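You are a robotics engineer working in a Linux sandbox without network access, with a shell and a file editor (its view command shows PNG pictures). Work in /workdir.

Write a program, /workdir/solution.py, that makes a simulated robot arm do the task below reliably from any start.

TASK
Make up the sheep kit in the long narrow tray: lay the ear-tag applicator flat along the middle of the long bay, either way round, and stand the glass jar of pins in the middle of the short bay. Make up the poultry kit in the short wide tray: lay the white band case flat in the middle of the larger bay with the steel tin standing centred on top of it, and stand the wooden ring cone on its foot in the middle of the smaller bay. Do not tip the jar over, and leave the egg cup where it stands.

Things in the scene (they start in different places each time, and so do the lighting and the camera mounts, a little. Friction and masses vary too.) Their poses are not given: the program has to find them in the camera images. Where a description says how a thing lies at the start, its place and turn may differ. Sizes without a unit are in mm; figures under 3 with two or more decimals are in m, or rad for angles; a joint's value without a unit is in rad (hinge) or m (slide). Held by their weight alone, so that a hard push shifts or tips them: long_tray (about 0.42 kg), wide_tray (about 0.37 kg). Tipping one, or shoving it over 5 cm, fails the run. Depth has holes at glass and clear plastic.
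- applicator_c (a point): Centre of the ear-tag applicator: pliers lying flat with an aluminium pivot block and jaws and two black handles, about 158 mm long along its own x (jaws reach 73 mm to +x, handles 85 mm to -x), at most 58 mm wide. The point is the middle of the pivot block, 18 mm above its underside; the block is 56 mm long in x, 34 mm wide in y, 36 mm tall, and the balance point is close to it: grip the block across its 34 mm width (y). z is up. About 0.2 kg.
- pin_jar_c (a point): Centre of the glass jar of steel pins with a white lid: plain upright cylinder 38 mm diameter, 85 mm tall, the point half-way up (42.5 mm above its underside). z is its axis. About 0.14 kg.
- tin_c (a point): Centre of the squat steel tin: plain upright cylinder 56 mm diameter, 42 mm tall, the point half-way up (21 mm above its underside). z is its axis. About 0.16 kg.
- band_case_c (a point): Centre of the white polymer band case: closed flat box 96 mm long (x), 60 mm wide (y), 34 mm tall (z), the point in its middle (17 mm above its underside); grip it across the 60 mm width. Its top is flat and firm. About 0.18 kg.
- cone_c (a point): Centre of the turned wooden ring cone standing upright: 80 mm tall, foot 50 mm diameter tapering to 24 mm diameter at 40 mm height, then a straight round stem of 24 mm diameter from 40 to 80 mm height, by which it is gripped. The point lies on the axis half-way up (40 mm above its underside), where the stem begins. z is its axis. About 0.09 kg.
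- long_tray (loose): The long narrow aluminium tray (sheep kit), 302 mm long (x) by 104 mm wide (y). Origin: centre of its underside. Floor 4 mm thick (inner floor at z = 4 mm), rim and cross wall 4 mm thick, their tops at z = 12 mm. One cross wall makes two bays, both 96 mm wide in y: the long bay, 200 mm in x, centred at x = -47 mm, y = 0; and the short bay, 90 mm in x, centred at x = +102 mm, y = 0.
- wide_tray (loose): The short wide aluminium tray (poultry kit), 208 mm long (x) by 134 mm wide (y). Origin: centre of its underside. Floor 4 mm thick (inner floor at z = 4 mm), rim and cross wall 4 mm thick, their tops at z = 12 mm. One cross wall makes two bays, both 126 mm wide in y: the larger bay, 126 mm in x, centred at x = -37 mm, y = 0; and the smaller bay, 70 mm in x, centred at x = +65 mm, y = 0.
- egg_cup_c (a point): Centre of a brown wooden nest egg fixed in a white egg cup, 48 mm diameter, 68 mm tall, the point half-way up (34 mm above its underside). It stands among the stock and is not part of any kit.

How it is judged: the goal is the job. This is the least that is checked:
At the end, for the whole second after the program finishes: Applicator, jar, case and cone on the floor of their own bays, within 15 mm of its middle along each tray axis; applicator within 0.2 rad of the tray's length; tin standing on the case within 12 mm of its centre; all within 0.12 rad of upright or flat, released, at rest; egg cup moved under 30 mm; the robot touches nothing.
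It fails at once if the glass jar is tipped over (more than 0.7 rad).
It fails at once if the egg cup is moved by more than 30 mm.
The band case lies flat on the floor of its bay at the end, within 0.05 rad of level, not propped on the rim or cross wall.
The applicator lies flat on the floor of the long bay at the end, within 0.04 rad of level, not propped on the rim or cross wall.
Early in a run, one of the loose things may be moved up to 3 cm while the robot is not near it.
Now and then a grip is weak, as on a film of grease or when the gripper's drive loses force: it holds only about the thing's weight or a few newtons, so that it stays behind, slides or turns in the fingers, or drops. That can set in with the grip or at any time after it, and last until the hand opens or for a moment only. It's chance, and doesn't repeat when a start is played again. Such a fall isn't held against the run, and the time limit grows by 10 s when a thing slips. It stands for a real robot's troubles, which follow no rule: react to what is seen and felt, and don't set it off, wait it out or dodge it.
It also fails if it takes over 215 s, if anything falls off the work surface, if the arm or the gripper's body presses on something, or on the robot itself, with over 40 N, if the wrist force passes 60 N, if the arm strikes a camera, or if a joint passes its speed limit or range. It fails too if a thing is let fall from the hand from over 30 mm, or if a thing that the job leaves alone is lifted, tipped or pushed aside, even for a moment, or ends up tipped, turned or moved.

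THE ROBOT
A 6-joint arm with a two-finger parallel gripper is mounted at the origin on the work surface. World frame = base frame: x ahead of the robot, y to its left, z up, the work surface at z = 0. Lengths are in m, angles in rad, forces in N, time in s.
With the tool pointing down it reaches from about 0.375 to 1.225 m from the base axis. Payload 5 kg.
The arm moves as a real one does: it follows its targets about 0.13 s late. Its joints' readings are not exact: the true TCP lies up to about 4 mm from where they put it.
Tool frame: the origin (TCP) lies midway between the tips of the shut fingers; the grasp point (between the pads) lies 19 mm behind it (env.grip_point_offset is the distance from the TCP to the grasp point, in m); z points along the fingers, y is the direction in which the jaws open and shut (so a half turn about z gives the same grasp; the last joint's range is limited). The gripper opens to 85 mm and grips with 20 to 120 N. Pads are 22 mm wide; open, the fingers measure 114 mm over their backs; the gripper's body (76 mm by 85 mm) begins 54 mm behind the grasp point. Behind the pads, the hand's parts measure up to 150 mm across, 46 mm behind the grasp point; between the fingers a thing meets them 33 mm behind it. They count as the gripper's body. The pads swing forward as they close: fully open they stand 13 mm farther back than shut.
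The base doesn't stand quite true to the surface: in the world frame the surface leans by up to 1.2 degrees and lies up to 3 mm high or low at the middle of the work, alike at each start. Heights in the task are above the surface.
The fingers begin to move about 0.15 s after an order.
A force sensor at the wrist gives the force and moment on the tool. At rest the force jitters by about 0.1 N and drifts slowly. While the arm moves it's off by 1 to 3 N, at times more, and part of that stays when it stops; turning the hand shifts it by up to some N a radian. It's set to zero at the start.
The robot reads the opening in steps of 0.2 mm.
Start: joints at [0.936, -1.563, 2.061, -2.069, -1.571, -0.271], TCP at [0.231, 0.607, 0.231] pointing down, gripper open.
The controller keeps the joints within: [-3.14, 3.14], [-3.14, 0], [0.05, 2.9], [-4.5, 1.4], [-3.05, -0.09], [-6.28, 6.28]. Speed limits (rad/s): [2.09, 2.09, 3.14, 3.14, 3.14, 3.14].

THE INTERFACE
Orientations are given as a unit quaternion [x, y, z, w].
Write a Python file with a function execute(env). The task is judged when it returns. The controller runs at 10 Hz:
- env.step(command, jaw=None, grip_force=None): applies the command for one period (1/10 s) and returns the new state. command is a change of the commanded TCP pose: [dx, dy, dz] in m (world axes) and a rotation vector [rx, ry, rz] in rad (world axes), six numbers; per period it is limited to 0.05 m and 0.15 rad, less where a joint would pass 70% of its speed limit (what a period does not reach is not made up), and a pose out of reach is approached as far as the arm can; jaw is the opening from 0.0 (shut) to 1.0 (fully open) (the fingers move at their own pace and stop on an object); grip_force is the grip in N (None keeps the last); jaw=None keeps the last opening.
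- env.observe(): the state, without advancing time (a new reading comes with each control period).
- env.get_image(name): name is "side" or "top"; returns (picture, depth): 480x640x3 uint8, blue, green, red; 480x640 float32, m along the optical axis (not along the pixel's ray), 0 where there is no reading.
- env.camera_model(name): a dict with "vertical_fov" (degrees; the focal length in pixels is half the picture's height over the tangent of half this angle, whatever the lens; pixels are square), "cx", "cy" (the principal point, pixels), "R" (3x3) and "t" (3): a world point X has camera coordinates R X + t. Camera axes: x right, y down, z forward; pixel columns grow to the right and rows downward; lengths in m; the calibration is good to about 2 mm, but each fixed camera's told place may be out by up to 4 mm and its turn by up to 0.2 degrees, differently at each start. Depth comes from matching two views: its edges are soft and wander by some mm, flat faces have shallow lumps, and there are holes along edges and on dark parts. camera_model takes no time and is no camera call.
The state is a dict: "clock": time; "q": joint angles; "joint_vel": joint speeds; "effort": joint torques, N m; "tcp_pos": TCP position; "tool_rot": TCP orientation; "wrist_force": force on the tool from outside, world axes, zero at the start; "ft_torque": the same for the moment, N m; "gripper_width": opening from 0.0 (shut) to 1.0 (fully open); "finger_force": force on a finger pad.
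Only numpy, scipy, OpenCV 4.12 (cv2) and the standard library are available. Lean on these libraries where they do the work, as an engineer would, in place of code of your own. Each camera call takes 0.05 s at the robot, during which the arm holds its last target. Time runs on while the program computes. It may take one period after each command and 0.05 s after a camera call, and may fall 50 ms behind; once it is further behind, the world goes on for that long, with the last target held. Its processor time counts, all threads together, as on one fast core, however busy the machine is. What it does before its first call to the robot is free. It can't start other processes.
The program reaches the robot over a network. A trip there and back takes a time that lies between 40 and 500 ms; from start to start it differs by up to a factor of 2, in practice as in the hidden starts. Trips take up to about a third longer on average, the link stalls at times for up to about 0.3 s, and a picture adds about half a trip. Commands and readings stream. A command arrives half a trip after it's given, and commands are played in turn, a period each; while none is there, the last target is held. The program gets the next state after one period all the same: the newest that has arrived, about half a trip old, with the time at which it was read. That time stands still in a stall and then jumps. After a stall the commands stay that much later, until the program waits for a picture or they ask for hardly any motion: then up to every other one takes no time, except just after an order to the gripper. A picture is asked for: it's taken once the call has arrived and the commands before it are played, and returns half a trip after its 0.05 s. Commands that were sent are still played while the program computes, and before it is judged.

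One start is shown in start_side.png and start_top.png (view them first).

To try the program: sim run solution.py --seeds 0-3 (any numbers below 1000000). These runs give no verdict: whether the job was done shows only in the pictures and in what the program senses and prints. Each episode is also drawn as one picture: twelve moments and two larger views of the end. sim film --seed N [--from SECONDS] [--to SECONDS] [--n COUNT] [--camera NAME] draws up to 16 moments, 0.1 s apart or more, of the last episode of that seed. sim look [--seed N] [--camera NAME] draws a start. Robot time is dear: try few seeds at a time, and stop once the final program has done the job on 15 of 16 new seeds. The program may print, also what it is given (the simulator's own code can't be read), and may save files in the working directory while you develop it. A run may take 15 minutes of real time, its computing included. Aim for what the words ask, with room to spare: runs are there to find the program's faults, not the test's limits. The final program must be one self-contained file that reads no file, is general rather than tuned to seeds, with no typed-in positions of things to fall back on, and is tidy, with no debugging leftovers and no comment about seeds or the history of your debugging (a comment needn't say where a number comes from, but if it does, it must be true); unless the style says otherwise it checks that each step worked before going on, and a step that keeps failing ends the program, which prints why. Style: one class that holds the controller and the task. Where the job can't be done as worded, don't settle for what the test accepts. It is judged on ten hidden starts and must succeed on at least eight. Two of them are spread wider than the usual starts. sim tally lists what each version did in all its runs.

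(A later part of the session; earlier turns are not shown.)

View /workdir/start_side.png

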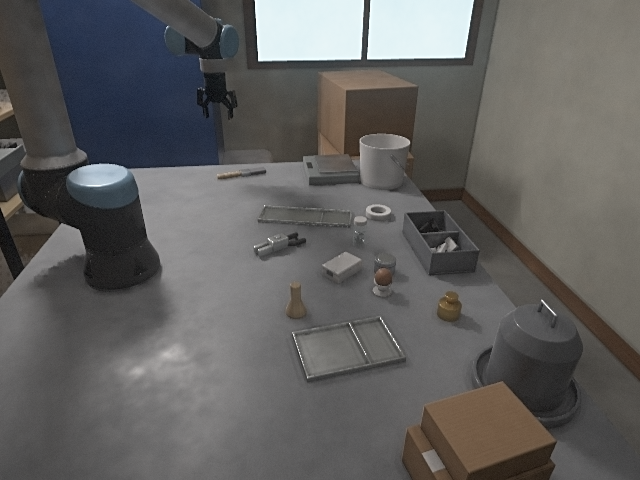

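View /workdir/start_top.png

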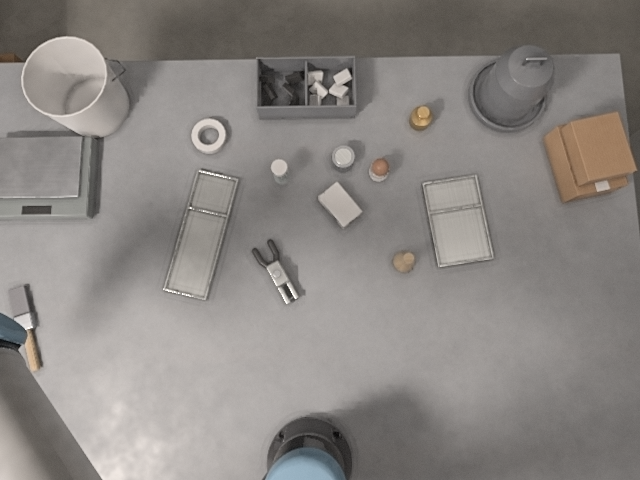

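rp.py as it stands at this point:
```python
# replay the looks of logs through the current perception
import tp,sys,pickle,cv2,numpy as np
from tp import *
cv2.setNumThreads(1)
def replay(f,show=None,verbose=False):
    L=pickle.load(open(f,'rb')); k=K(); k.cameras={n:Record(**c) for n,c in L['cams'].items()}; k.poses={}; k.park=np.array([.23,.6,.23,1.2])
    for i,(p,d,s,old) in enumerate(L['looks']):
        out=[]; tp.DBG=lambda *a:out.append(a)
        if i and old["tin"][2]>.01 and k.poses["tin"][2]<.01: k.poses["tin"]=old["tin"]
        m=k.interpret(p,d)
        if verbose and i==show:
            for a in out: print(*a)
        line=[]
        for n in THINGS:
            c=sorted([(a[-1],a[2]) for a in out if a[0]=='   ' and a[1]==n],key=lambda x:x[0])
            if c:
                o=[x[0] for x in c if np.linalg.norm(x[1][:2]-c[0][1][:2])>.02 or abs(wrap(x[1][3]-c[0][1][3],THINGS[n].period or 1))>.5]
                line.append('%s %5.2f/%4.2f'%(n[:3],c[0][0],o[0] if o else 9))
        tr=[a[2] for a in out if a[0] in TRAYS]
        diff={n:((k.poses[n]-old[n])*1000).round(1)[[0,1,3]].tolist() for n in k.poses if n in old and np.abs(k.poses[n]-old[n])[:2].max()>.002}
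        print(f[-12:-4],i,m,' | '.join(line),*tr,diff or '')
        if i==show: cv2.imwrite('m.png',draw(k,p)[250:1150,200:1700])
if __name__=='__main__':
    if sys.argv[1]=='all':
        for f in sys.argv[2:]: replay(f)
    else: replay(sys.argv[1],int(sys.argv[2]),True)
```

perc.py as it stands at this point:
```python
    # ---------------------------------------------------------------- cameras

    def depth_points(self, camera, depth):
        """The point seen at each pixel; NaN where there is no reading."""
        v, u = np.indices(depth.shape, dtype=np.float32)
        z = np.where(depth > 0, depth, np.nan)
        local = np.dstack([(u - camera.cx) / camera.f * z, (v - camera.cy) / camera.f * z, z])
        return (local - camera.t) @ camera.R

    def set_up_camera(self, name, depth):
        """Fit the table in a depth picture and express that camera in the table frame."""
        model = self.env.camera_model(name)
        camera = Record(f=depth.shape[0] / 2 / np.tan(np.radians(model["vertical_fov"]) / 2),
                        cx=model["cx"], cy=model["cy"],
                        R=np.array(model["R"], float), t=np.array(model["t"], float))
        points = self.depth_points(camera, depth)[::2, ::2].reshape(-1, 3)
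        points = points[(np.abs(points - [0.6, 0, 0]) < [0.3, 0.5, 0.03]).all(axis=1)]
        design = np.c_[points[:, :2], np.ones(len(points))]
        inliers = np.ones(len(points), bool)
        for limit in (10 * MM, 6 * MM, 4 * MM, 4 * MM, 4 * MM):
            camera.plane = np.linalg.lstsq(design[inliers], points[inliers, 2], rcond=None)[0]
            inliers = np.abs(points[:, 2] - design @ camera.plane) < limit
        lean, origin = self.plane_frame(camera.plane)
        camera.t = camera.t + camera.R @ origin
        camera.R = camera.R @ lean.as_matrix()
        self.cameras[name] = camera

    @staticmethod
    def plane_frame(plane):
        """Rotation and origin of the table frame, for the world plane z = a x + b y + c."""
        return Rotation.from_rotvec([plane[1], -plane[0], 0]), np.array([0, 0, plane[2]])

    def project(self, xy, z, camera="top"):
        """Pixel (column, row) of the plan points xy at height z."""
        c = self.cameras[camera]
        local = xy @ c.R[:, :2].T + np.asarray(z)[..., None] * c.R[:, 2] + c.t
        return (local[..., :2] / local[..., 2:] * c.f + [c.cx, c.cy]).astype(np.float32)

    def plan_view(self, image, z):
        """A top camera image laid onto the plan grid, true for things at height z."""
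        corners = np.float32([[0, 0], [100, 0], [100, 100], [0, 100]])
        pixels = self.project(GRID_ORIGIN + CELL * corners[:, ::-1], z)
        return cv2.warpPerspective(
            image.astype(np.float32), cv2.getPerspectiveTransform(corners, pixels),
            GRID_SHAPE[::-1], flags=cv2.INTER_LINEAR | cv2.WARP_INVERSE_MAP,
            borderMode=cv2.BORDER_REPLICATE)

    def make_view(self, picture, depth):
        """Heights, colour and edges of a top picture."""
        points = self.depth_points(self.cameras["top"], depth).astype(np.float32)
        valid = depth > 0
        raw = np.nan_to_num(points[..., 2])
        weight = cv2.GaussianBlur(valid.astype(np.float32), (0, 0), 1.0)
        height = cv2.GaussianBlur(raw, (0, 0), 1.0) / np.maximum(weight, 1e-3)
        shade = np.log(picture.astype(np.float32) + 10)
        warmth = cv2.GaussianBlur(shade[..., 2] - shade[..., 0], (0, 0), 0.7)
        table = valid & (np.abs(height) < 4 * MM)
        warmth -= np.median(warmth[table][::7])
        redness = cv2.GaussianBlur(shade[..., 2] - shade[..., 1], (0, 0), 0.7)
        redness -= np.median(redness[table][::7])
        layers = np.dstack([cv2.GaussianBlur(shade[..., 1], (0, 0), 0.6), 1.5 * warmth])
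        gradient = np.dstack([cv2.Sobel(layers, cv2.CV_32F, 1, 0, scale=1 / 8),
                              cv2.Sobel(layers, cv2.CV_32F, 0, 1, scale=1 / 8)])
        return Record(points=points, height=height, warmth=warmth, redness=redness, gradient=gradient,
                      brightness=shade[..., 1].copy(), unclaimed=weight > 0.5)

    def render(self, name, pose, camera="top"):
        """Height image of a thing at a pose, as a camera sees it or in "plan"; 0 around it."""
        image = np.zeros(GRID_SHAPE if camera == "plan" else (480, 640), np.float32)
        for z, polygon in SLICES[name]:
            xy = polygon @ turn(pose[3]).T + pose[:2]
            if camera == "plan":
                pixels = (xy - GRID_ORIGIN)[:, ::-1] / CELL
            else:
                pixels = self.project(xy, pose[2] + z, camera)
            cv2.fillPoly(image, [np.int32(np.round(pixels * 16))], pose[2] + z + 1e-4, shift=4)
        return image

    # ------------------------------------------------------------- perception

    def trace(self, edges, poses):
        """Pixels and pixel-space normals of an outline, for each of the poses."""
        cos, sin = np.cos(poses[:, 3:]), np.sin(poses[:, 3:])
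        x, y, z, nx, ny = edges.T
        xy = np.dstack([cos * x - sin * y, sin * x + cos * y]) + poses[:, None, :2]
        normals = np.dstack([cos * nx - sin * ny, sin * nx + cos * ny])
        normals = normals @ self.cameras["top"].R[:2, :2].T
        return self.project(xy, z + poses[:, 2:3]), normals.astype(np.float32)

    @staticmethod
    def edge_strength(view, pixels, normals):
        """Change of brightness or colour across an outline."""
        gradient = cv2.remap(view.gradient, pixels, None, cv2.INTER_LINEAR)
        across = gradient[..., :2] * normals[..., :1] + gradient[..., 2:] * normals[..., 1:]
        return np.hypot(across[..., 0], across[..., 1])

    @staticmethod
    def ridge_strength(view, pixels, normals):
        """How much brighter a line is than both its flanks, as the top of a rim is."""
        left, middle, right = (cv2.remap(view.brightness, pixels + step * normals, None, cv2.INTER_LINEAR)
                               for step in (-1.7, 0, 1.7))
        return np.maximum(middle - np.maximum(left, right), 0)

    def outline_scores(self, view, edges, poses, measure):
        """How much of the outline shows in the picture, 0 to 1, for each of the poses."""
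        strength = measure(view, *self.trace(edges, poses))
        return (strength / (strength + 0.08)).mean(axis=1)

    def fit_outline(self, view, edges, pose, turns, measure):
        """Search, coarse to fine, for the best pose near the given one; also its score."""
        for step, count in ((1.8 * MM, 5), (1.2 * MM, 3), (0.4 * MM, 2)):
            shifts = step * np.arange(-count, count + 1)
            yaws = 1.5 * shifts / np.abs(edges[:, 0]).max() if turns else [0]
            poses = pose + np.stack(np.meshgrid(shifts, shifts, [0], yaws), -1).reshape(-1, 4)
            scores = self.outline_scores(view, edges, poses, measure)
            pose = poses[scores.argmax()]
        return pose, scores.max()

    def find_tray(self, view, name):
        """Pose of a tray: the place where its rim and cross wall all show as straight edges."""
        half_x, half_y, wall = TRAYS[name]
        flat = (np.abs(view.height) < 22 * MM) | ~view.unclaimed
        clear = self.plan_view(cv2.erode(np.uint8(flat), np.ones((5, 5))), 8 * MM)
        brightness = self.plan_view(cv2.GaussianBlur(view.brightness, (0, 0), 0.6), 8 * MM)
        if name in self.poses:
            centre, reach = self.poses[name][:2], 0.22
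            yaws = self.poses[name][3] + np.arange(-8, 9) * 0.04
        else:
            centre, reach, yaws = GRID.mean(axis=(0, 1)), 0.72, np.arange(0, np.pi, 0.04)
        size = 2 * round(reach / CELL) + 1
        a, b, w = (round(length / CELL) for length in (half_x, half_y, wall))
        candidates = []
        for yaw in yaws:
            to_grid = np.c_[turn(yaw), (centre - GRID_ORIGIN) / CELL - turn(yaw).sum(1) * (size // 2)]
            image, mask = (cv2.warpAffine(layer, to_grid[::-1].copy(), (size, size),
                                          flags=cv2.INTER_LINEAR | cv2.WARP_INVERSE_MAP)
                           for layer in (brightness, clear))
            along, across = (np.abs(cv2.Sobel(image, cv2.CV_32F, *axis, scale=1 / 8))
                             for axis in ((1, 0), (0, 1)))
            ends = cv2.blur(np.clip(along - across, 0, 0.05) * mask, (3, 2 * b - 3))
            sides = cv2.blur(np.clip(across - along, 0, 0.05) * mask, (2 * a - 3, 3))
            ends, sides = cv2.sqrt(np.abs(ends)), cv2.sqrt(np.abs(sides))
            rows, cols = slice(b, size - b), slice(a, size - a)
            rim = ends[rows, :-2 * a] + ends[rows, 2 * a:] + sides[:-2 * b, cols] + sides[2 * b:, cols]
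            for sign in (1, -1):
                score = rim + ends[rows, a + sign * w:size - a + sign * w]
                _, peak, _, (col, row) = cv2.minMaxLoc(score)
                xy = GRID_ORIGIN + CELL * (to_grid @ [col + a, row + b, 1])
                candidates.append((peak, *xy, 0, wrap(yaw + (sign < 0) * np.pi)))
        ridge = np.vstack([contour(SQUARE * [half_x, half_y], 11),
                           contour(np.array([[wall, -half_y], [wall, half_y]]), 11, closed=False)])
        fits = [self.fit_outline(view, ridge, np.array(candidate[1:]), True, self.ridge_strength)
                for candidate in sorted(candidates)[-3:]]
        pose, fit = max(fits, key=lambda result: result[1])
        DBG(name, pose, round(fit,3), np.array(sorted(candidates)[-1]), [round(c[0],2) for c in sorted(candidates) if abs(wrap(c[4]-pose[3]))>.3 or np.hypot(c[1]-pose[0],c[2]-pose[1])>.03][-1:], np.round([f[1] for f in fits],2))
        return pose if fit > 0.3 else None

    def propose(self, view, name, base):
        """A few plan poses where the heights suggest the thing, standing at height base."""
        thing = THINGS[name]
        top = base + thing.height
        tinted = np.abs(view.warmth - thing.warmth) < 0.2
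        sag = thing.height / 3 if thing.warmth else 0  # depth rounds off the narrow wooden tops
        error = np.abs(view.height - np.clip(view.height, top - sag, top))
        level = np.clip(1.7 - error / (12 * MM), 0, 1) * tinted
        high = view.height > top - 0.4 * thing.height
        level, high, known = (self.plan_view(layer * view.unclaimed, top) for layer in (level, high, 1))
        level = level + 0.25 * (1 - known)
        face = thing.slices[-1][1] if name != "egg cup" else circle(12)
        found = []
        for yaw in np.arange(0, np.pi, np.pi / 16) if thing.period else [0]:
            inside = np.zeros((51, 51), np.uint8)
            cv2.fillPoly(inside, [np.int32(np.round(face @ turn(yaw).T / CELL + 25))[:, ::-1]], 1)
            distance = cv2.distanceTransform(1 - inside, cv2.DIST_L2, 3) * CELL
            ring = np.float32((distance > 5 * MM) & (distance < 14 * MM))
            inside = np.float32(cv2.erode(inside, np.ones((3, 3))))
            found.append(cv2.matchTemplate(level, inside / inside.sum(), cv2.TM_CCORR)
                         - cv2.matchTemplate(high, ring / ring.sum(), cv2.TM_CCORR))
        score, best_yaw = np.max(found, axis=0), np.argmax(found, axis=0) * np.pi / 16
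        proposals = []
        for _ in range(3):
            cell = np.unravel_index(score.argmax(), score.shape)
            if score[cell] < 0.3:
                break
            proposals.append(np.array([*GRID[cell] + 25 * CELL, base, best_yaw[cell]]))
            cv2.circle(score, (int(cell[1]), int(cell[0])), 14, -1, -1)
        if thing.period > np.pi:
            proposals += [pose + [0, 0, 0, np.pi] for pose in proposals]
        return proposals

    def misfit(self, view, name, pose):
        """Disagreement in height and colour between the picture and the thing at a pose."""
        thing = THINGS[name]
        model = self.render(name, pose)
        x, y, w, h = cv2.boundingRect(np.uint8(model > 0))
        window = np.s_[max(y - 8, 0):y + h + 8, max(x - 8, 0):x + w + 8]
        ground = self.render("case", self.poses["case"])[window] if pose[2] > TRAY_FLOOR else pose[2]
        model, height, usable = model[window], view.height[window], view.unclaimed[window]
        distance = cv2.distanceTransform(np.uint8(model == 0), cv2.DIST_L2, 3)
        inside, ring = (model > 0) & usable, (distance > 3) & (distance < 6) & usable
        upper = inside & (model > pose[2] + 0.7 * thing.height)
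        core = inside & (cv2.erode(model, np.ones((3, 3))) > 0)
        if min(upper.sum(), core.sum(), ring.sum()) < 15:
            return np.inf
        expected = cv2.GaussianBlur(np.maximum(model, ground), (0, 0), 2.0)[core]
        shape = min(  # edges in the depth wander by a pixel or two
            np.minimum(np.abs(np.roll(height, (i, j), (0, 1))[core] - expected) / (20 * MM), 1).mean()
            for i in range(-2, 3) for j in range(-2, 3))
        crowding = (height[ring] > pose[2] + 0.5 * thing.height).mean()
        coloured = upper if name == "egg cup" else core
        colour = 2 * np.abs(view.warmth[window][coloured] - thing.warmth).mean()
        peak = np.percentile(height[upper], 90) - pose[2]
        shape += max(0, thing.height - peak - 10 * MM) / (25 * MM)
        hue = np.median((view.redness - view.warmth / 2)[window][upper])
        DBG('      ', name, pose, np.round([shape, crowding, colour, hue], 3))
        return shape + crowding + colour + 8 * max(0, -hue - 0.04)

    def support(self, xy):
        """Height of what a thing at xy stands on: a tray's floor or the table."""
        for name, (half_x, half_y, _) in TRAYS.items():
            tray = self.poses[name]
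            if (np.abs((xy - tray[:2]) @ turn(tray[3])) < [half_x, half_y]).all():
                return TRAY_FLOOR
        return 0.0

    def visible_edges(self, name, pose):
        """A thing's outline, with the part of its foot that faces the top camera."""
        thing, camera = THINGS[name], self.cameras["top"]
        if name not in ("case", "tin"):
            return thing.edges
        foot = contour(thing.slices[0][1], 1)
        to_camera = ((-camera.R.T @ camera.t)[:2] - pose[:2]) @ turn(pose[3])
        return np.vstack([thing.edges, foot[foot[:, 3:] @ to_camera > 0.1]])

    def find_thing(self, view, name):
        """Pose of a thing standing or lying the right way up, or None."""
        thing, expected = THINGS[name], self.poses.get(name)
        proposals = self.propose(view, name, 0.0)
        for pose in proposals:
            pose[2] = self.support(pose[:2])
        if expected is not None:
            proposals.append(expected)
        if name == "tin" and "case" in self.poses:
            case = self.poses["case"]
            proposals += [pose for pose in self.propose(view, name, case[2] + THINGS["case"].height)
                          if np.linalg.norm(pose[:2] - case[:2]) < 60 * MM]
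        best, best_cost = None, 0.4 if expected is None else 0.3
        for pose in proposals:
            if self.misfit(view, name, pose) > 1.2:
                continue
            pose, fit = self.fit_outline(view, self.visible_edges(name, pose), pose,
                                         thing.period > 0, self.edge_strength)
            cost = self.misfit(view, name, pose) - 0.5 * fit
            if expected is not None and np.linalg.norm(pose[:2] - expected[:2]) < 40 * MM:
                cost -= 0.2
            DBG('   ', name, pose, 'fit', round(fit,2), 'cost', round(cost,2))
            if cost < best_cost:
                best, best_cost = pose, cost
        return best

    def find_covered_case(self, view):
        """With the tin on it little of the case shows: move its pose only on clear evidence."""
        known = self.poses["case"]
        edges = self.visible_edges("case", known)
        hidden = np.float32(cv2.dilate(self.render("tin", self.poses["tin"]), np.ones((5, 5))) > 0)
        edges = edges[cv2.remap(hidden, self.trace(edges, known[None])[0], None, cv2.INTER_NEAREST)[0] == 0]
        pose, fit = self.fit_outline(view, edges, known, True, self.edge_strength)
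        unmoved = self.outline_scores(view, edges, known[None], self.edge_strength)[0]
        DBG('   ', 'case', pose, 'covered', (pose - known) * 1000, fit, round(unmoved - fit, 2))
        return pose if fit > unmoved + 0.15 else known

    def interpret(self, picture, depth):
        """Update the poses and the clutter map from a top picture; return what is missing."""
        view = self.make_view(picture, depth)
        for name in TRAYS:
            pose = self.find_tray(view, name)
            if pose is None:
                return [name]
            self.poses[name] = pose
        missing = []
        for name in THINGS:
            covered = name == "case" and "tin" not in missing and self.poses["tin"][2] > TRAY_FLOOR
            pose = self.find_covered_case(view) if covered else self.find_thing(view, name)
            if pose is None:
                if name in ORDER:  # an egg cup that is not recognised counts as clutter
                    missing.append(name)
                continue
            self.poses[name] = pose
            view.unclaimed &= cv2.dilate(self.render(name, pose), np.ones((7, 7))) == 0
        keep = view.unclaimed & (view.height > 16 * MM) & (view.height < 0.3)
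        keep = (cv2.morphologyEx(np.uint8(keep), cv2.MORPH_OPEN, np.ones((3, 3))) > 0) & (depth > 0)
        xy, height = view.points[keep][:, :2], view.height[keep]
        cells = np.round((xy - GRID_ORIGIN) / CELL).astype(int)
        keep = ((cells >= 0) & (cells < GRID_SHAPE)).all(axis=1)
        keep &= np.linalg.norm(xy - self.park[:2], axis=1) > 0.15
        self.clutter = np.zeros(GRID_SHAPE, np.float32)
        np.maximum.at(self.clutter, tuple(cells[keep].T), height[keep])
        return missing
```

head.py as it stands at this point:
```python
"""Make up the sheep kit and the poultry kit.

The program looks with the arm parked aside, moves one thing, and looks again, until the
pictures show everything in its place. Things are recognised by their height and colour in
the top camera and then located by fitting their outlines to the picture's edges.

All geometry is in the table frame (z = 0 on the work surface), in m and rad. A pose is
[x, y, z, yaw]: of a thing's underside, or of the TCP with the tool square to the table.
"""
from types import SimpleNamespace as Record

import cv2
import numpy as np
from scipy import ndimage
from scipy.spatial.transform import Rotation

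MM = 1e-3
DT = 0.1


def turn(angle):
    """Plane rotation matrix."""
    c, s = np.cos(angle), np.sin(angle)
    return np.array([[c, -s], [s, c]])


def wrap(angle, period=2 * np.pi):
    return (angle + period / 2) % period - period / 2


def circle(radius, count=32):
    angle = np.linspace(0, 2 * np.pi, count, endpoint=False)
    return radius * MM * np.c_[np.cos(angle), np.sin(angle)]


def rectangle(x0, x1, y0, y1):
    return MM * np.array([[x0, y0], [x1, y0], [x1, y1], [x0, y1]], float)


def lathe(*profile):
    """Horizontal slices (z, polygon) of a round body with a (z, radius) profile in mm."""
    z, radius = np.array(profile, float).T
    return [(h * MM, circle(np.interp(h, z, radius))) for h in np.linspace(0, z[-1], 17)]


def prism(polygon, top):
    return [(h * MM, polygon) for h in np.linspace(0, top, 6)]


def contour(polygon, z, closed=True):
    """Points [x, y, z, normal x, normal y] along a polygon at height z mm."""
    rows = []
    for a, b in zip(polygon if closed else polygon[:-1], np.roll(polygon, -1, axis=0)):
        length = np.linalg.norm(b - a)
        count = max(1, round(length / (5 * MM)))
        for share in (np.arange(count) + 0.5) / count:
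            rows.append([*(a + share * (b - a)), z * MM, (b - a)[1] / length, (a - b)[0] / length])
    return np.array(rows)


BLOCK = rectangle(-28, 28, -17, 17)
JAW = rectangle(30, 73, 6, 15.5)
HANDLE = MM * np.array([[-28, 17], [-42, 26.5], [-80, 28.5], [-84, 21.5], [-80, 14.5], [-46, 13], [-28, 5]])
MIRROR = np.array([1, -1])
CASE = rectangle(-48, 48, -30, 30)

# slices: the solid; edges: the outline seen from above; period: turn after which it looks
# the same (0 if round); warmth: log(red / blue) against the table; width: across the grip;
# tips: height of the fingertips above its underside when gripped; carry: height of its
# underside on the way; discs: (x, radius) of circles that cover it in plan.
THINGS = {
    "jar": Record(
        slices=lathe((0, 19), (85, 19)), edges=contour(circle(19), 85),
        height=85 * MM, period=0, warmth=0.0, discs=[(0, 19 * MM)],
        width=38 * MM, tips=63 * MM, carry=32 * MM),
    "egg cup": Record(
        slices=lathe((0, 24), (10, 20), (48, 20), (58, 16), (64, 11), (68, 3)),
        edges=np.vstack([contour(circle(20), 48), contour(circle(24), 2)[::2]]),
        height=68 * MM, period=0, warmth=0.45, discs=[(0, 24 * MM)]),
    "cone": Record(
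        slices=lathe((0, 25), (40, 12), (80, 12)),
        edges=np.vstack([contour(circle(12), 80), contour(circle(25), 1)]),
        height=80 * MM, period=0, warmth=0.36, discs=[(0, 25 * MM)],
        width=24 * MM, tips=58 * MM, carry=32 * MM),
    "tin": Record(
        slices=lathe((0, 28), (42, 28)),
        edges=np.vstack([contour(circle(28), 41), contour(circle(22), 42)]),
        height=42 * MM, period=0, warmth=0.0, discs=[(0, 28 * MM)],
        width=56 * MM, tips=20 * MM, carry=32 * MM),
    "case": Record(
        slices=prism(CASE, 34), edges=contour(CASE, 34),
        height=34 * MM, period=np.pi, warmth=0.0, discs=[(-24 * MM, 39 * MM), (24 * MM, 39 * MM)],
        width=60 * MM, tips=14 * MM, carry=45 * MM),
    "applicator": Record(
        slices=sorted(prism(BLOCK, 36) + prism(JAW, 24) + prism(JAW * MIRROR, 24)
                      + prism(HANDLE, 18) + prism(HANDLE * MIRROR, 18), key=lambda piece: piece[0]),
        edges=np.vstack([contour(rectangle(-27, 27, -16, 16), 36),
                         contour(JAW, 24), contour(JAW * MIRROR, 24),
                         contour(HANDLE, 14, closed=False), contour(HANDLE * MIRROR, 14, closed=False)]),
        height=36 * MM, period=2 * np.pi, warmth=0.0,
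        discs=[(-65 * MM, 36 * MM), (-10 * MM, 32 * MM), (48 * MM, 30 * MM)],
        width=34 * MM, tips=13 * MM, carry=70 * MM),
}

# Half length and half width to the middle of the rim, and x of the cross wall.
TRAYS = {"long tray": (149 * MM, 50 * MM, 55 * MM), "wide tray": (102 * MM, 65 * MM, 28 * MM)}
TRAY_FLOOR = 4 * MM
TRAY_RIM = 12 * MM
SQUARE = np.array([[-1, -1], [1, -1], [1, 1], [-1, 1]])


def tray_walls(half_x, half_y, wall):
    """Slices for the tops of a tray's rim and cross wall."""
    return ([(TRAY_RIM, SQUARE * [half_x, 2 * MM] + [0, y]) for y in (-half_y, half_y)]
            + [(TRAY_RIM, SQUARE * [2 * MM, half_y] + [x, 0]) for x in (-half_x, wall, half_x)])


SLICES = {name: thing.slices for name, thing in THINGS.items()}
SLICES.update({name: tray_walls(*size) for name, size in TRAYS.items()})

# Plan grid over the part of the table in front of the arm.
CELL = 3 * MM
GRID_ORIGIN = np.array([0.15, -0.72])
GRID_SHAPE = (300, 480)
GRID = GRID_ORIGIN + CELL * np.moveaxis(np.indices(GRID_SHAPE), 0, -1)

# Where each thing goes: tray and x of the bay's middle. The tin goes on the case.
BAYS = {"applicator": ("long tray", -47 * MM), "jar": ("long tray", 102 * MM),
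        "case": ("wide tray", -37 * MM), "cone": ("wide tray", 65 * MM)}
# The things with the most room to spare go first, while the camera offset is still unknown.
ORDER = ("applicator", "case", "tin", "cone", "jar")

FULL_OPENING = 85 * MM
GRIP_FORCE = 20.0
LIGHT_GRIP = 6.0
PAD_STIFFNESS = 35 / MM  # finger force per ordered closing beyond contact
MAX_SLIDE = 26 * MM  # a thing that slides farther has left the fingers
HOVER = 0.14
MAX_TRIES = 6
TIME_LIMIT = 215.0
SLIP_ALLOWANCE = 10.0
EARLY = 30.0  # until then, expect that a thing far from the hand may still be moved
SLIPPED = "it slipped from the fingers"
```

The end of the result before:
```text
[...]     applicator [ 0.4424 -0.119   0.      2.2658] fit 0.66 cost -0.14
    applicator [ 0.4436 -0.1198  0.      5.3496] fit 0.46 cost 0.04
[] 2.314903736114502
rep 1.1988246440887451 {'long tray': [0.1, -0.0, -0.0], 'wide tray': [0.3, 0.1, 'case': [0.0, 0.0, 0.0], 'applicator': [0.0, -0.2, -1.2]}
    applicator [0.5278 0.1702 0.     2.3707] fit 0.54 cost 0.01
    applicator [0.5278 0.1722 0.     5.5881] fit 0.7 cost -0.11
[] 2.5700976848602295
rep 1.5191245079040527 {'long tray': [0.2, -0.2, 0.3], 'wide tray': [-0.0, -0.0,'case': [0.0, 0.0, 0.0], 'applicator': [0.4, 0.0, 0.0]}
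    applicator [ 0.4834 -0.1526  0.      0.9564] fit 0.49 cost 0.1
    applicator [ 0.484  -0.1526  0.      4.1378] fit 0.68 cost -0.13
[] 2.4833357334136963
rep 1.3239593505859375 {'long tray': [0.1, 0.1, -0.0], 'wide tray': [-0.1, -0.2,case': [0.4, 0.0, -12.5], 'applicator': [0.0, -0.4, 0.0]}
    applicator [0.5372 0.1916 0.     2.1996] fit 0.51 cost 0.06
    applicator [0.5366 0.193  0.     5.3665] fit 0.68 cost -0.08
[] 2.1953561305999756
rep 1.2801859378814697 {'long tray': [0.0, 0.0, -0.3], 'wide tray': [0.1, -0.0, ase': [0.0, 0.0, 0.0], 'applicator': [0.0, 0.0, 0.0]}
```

```bash
cd /workdir; python3 - <<'E'
def R(a,b):
    global s
    assert a in s,a
    s=s.replace(a,b)
s=open('perc.py').read()
R('''        if thing.period > np.pi:
            proposals += [pose + [0, 0, 0, np.pi] for pose in proposals]
        return proposals
''','''        return proposals

    def point_handles(self, view, pose):
        """Turn and nudge an applicator's pose so that its handles lie on the darkest pixels."""
        shifts = np.arange(-4, 5, 2) * MM
        poses = pose + np.stack(np.meshgrid(shifts, shifts, [0], np.arange(-np.pi, np.pi, 0.04)), -1).reshape(-1, 4)
        shade = cv2.remap(view.brightness, self.trace(HANDLE_MIDDLES, poses)[0], None, cv2.INTER_LINEAR)
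        return poses[shade.mean(axis=1).argmin()]
''')
R('''            proposals.append(expected)
''','''            proposals.append(expected)
        if name == "applicator":
            proposals = [self.point_handles(view, pose) for pose in proposals]
''')
R("yaws = 1.5 * shifts /","yaws = shifts /")
R("np.arange(0, np.pi, np.pi / 16)","np.arange(0, np.pi, np.pi / 20)")
R("* np.pi / 16","* np.pi / 20")
open('perc.py','w').write(s)
s=open('head.py').read()
R("CASE = rect","""HANDLE_MIDDLES = contour(MM * np.array([[-30, 12], [-44, 20], [-80, 21.5]]), 14, closed=False)
HANDLE_MIDDLES = np.vstack([HANDLE_MIDDLES, HANDLE_MIDDLES * [1, -1, 1, 1, -1]])
CASE = rect""")
open('head.py','w').write(s)
E
export OPENBLAS_NUM_THREADS=1; python3 rp.py all logs/22381235.pkl logs/22377074.pkl logs/22385493.pkl | cut -c1-14,82-;  python3 tp.py | grep -E "^(rep|\[|    app)" | grep -vE "cost (0\.[4-9]|1)" | cut -c1-80,190-; python3 rp.py logs/22385493.pkl 6 | grep "^    app"
```

View /workdir/m.png

```text
22381235 0 []  cas -0.13/0.72 | app -0.13/0.68 0.639 0.525 
22381235 1 []  cas -0.27/0.35 | app -0.10/0.60 0.654 0.51 {'applicator': [-2.1, -1.1, 8.9]}
22381235 2 []  cas  0.12/0.39 | app -0.25/0.65 0.656 0.543 
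22381235 3 []  cas -0.02/9.00 | app -0.22/0.71 0.65 0.541 
22381235 4 []  cas -0.02/9.00 | app -0.26/0.64 0.653 0.541 
22381235 5 []  cas -0.02/9.00 | app -0.28/0.69 0.652 0.576 
22381235 6 []  cas -0.02/9.00 | app -0.28/0.62 0.653 0.578 
22381235 7 []  cas -0.02/9.00 | app -0.28/0.69 0.634 0.576 
22377074 0 []  cas -0.14/0.55 | app -0.01/0.57 0.494 0.6 {'applicator': [-3.0, -0.6, 18.1]}
22377074 1 []  cas -0.34/0.53 | app -0.07/0.66 0.509 0.591 {'applicator': [-1.0, -3.6, -58.5]}
22377074 2 []  cas -0.34/0.62 | app -0.28/0.60 0.513 0.594 {'applicator': [-0.4, -3.6, -40.9]}
22377074 3 []  cas  0.01/0.61 | app -0.29/0.66 0.513 0.596 {'applicator': [-0.4, -3.4, -44.2]}
22377074 4 []  cas -0.01/9.00 | app -0.31/0.58 0.517 0.597 {'applicator': [-0.4, -3.6, -40.9]}
22377074 5 []  cas -0.01/9.00 | app -0.28/0.59 0.514 0.623 {'applicator': [-0.4, -3.6, -39.4]}
22377074 6 []  cas -0.02/9.00 | app -0.24/0.55 0.535 0.62 {'applicator': [-0.4, -3.6, -42.8]}
22385493 0 []  cas -0.18/0.68 | app -0.02/0.59 0.442 0.756 
22385493 1 []  cas -0.38/0.57 | app -0.17/0.59 0.441 0.757 {'applicator': [0.4, -2.2, 13.3]}
22385493 2 []  cas -0.32/0.56 | app -0.20/0.54 0.443 0.768 
22385493 3 []  cas -0.29/0.44 | app -0.10/0.64 0.439 0.766 
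22385493 4 []  cas -0.31/0.46 | app -0.26/0.59 0.441 0.766 {'applicator': [2.2, -4.6, 89.2]}
22385493 5 []  cas -0.33/0.45 | app -0.26/0.63 0.442 0.766 {'applicator': [2.7, -0.3, 11.1]}
22385493 6 []  cas -0.38/0.51 | app -0.28/0.61 0.411 0.765 {'applicator': [2.0, -0.4, 10.3]}
22385493 7 []  cas -0.19/0.45 | app -0.28/0.57 0.41 0.81 {'applicator': [2.4, -1.8, 53.9]}
22385493 8 []  cas  0.00/9.00 | app -0.27/0.63 0.411 0.805 {'applicator': [2.4, -1.8, 54.0]}
    applicator [0.5782 0.175  0.     1.4321] fit 0.7 cost -0.04
[] 2.7643020153045654
rep 1.3218505382537842 {'long tray': [0.0, -0.0, -0.0], 'wide tray': [0.0, 0.2, case': [0.0, 0.0, 0.0], 'applicator': [0.4, -1.0, 6.4]}
    applicator [0.5434 0.0946 0.     0.2159] fit 0.66 cost -0.01
[] 2.454132080078125
rep 1.3644232749938965 {'long tray': [0.2, 0.1, -1.1], 'wide tray': [0.1, -0.0, 'case': [-0.2, 0.0, 0.0], 'applicator': [1.4, 0.0, 6.4]}
    applicator [ 0.3742 -0.2166  0.      1.369 ] fit 0.71 cost -0.04
[] 3.5561726093292236
rep 1.4215583801269531 {'long tray': [0.0, 0.0, 0.0], 'wide tray': [-0.1, 0.1, -ase': [0.0, 0.0, 0.0], 'applicator': [0.0, 0.0, 0.1]}
    applicator [0.5714 0.005  0.     1.595 ] fit 0.69 cost -0.04
[] 2.904841184616089
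rep 1.5753896236419678 {'long tray': [-0.1, 0.1, -1.1], 'wide tray': [-0.2, -0.1'case': [0.0, 0.0, 0.0], 'applicator': [0.0, 0.2, 0.1]}
    applicator [0.6078 0.2548 0.     5.817 ] fit 0.68 cost -0.1
[] 2.4777228832244873
rep 1.5011065006256104 {'long tray': [-0.2, -0.0, -0.0], 'wide tray': [-0.2, -0., 'case': [0.0, -0.0, 0.0], 'applicator': [0.0, 0.0, -6286.7]}
    applicator [ 0.464  -0.054   0.      1.2702] fit 0.71 cost -0.13
[] 2.9081013202667236
rep 1.3796501159667969 {'long tray': [0.0, 0.0, -0.0], 'wide tray': [-0.4, 0.2, case': [0.0, -0.0, 0.0], 'applicator': [0.0, 0.2, 0.0]}
    applicator [ 0.4424 -0.1192  0.      2.2662] fit 0.66 cost -0.14
[] 2.282122850418091
rep 1.2608668804168701 {'long tray': [0.1, -0.0, 0.0], 'wide tray': [-0.1, 0.2, case': [0.0, 0.0, 0.0], 'applicator': [0.0, -0.2, 0.0]}
    applicator [ 0.5278  0.172   0.     -0.6958] fit 0.7 cost -0.12
[] 2.242157220840454
rep 1.2343666553497314 {'long tray': [0.0, 0.1, 0.0], 'wide tray': [-0.2, 0.2, -case': [0.0, 0.0, 7.1], 'applicator': [0.2, 0.0, 0.1]}
    applicator [ 0.4852 -0.1516  0.     -2.1567] fit 0.68 cost -0.12
[] 2.302156925201416
rep 1.297309160232544 {'long tray': [0.4, -0.1, 1.6], 'wide tray': [-0.1, -0.2, ase': [0.0, 0.0, 0.0], 'applicator': [-1.2, -1.2, 11.2]}
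    applicator [0.5366 0.1928 0.     5.3664] fit 0.68 cost -0.08
[] 2.1643638610839844
rep 1.1451239585876465 {'long tray': [0.0, -0.2, -1.1], 'wide tray': [0.1, -0.0,case': [0.0, 0.0, 0.0], 'applicator': [-0.2, 0.4, -6281.9]}
    applicator [0.5572 0.4016 0.004  3.0579] fit 0.69 cost -0.28
    applicator [ 0.9216 -0.1026  0.      0.2063] fit 0.32 cost 0.61
    applicator [0.903  0.0888 0.     2.0494] fit 0.41 cost 0.91
    applicator [0.5572 0.4016 0.004  3.0594] fit 0.69 cost -0.28
```

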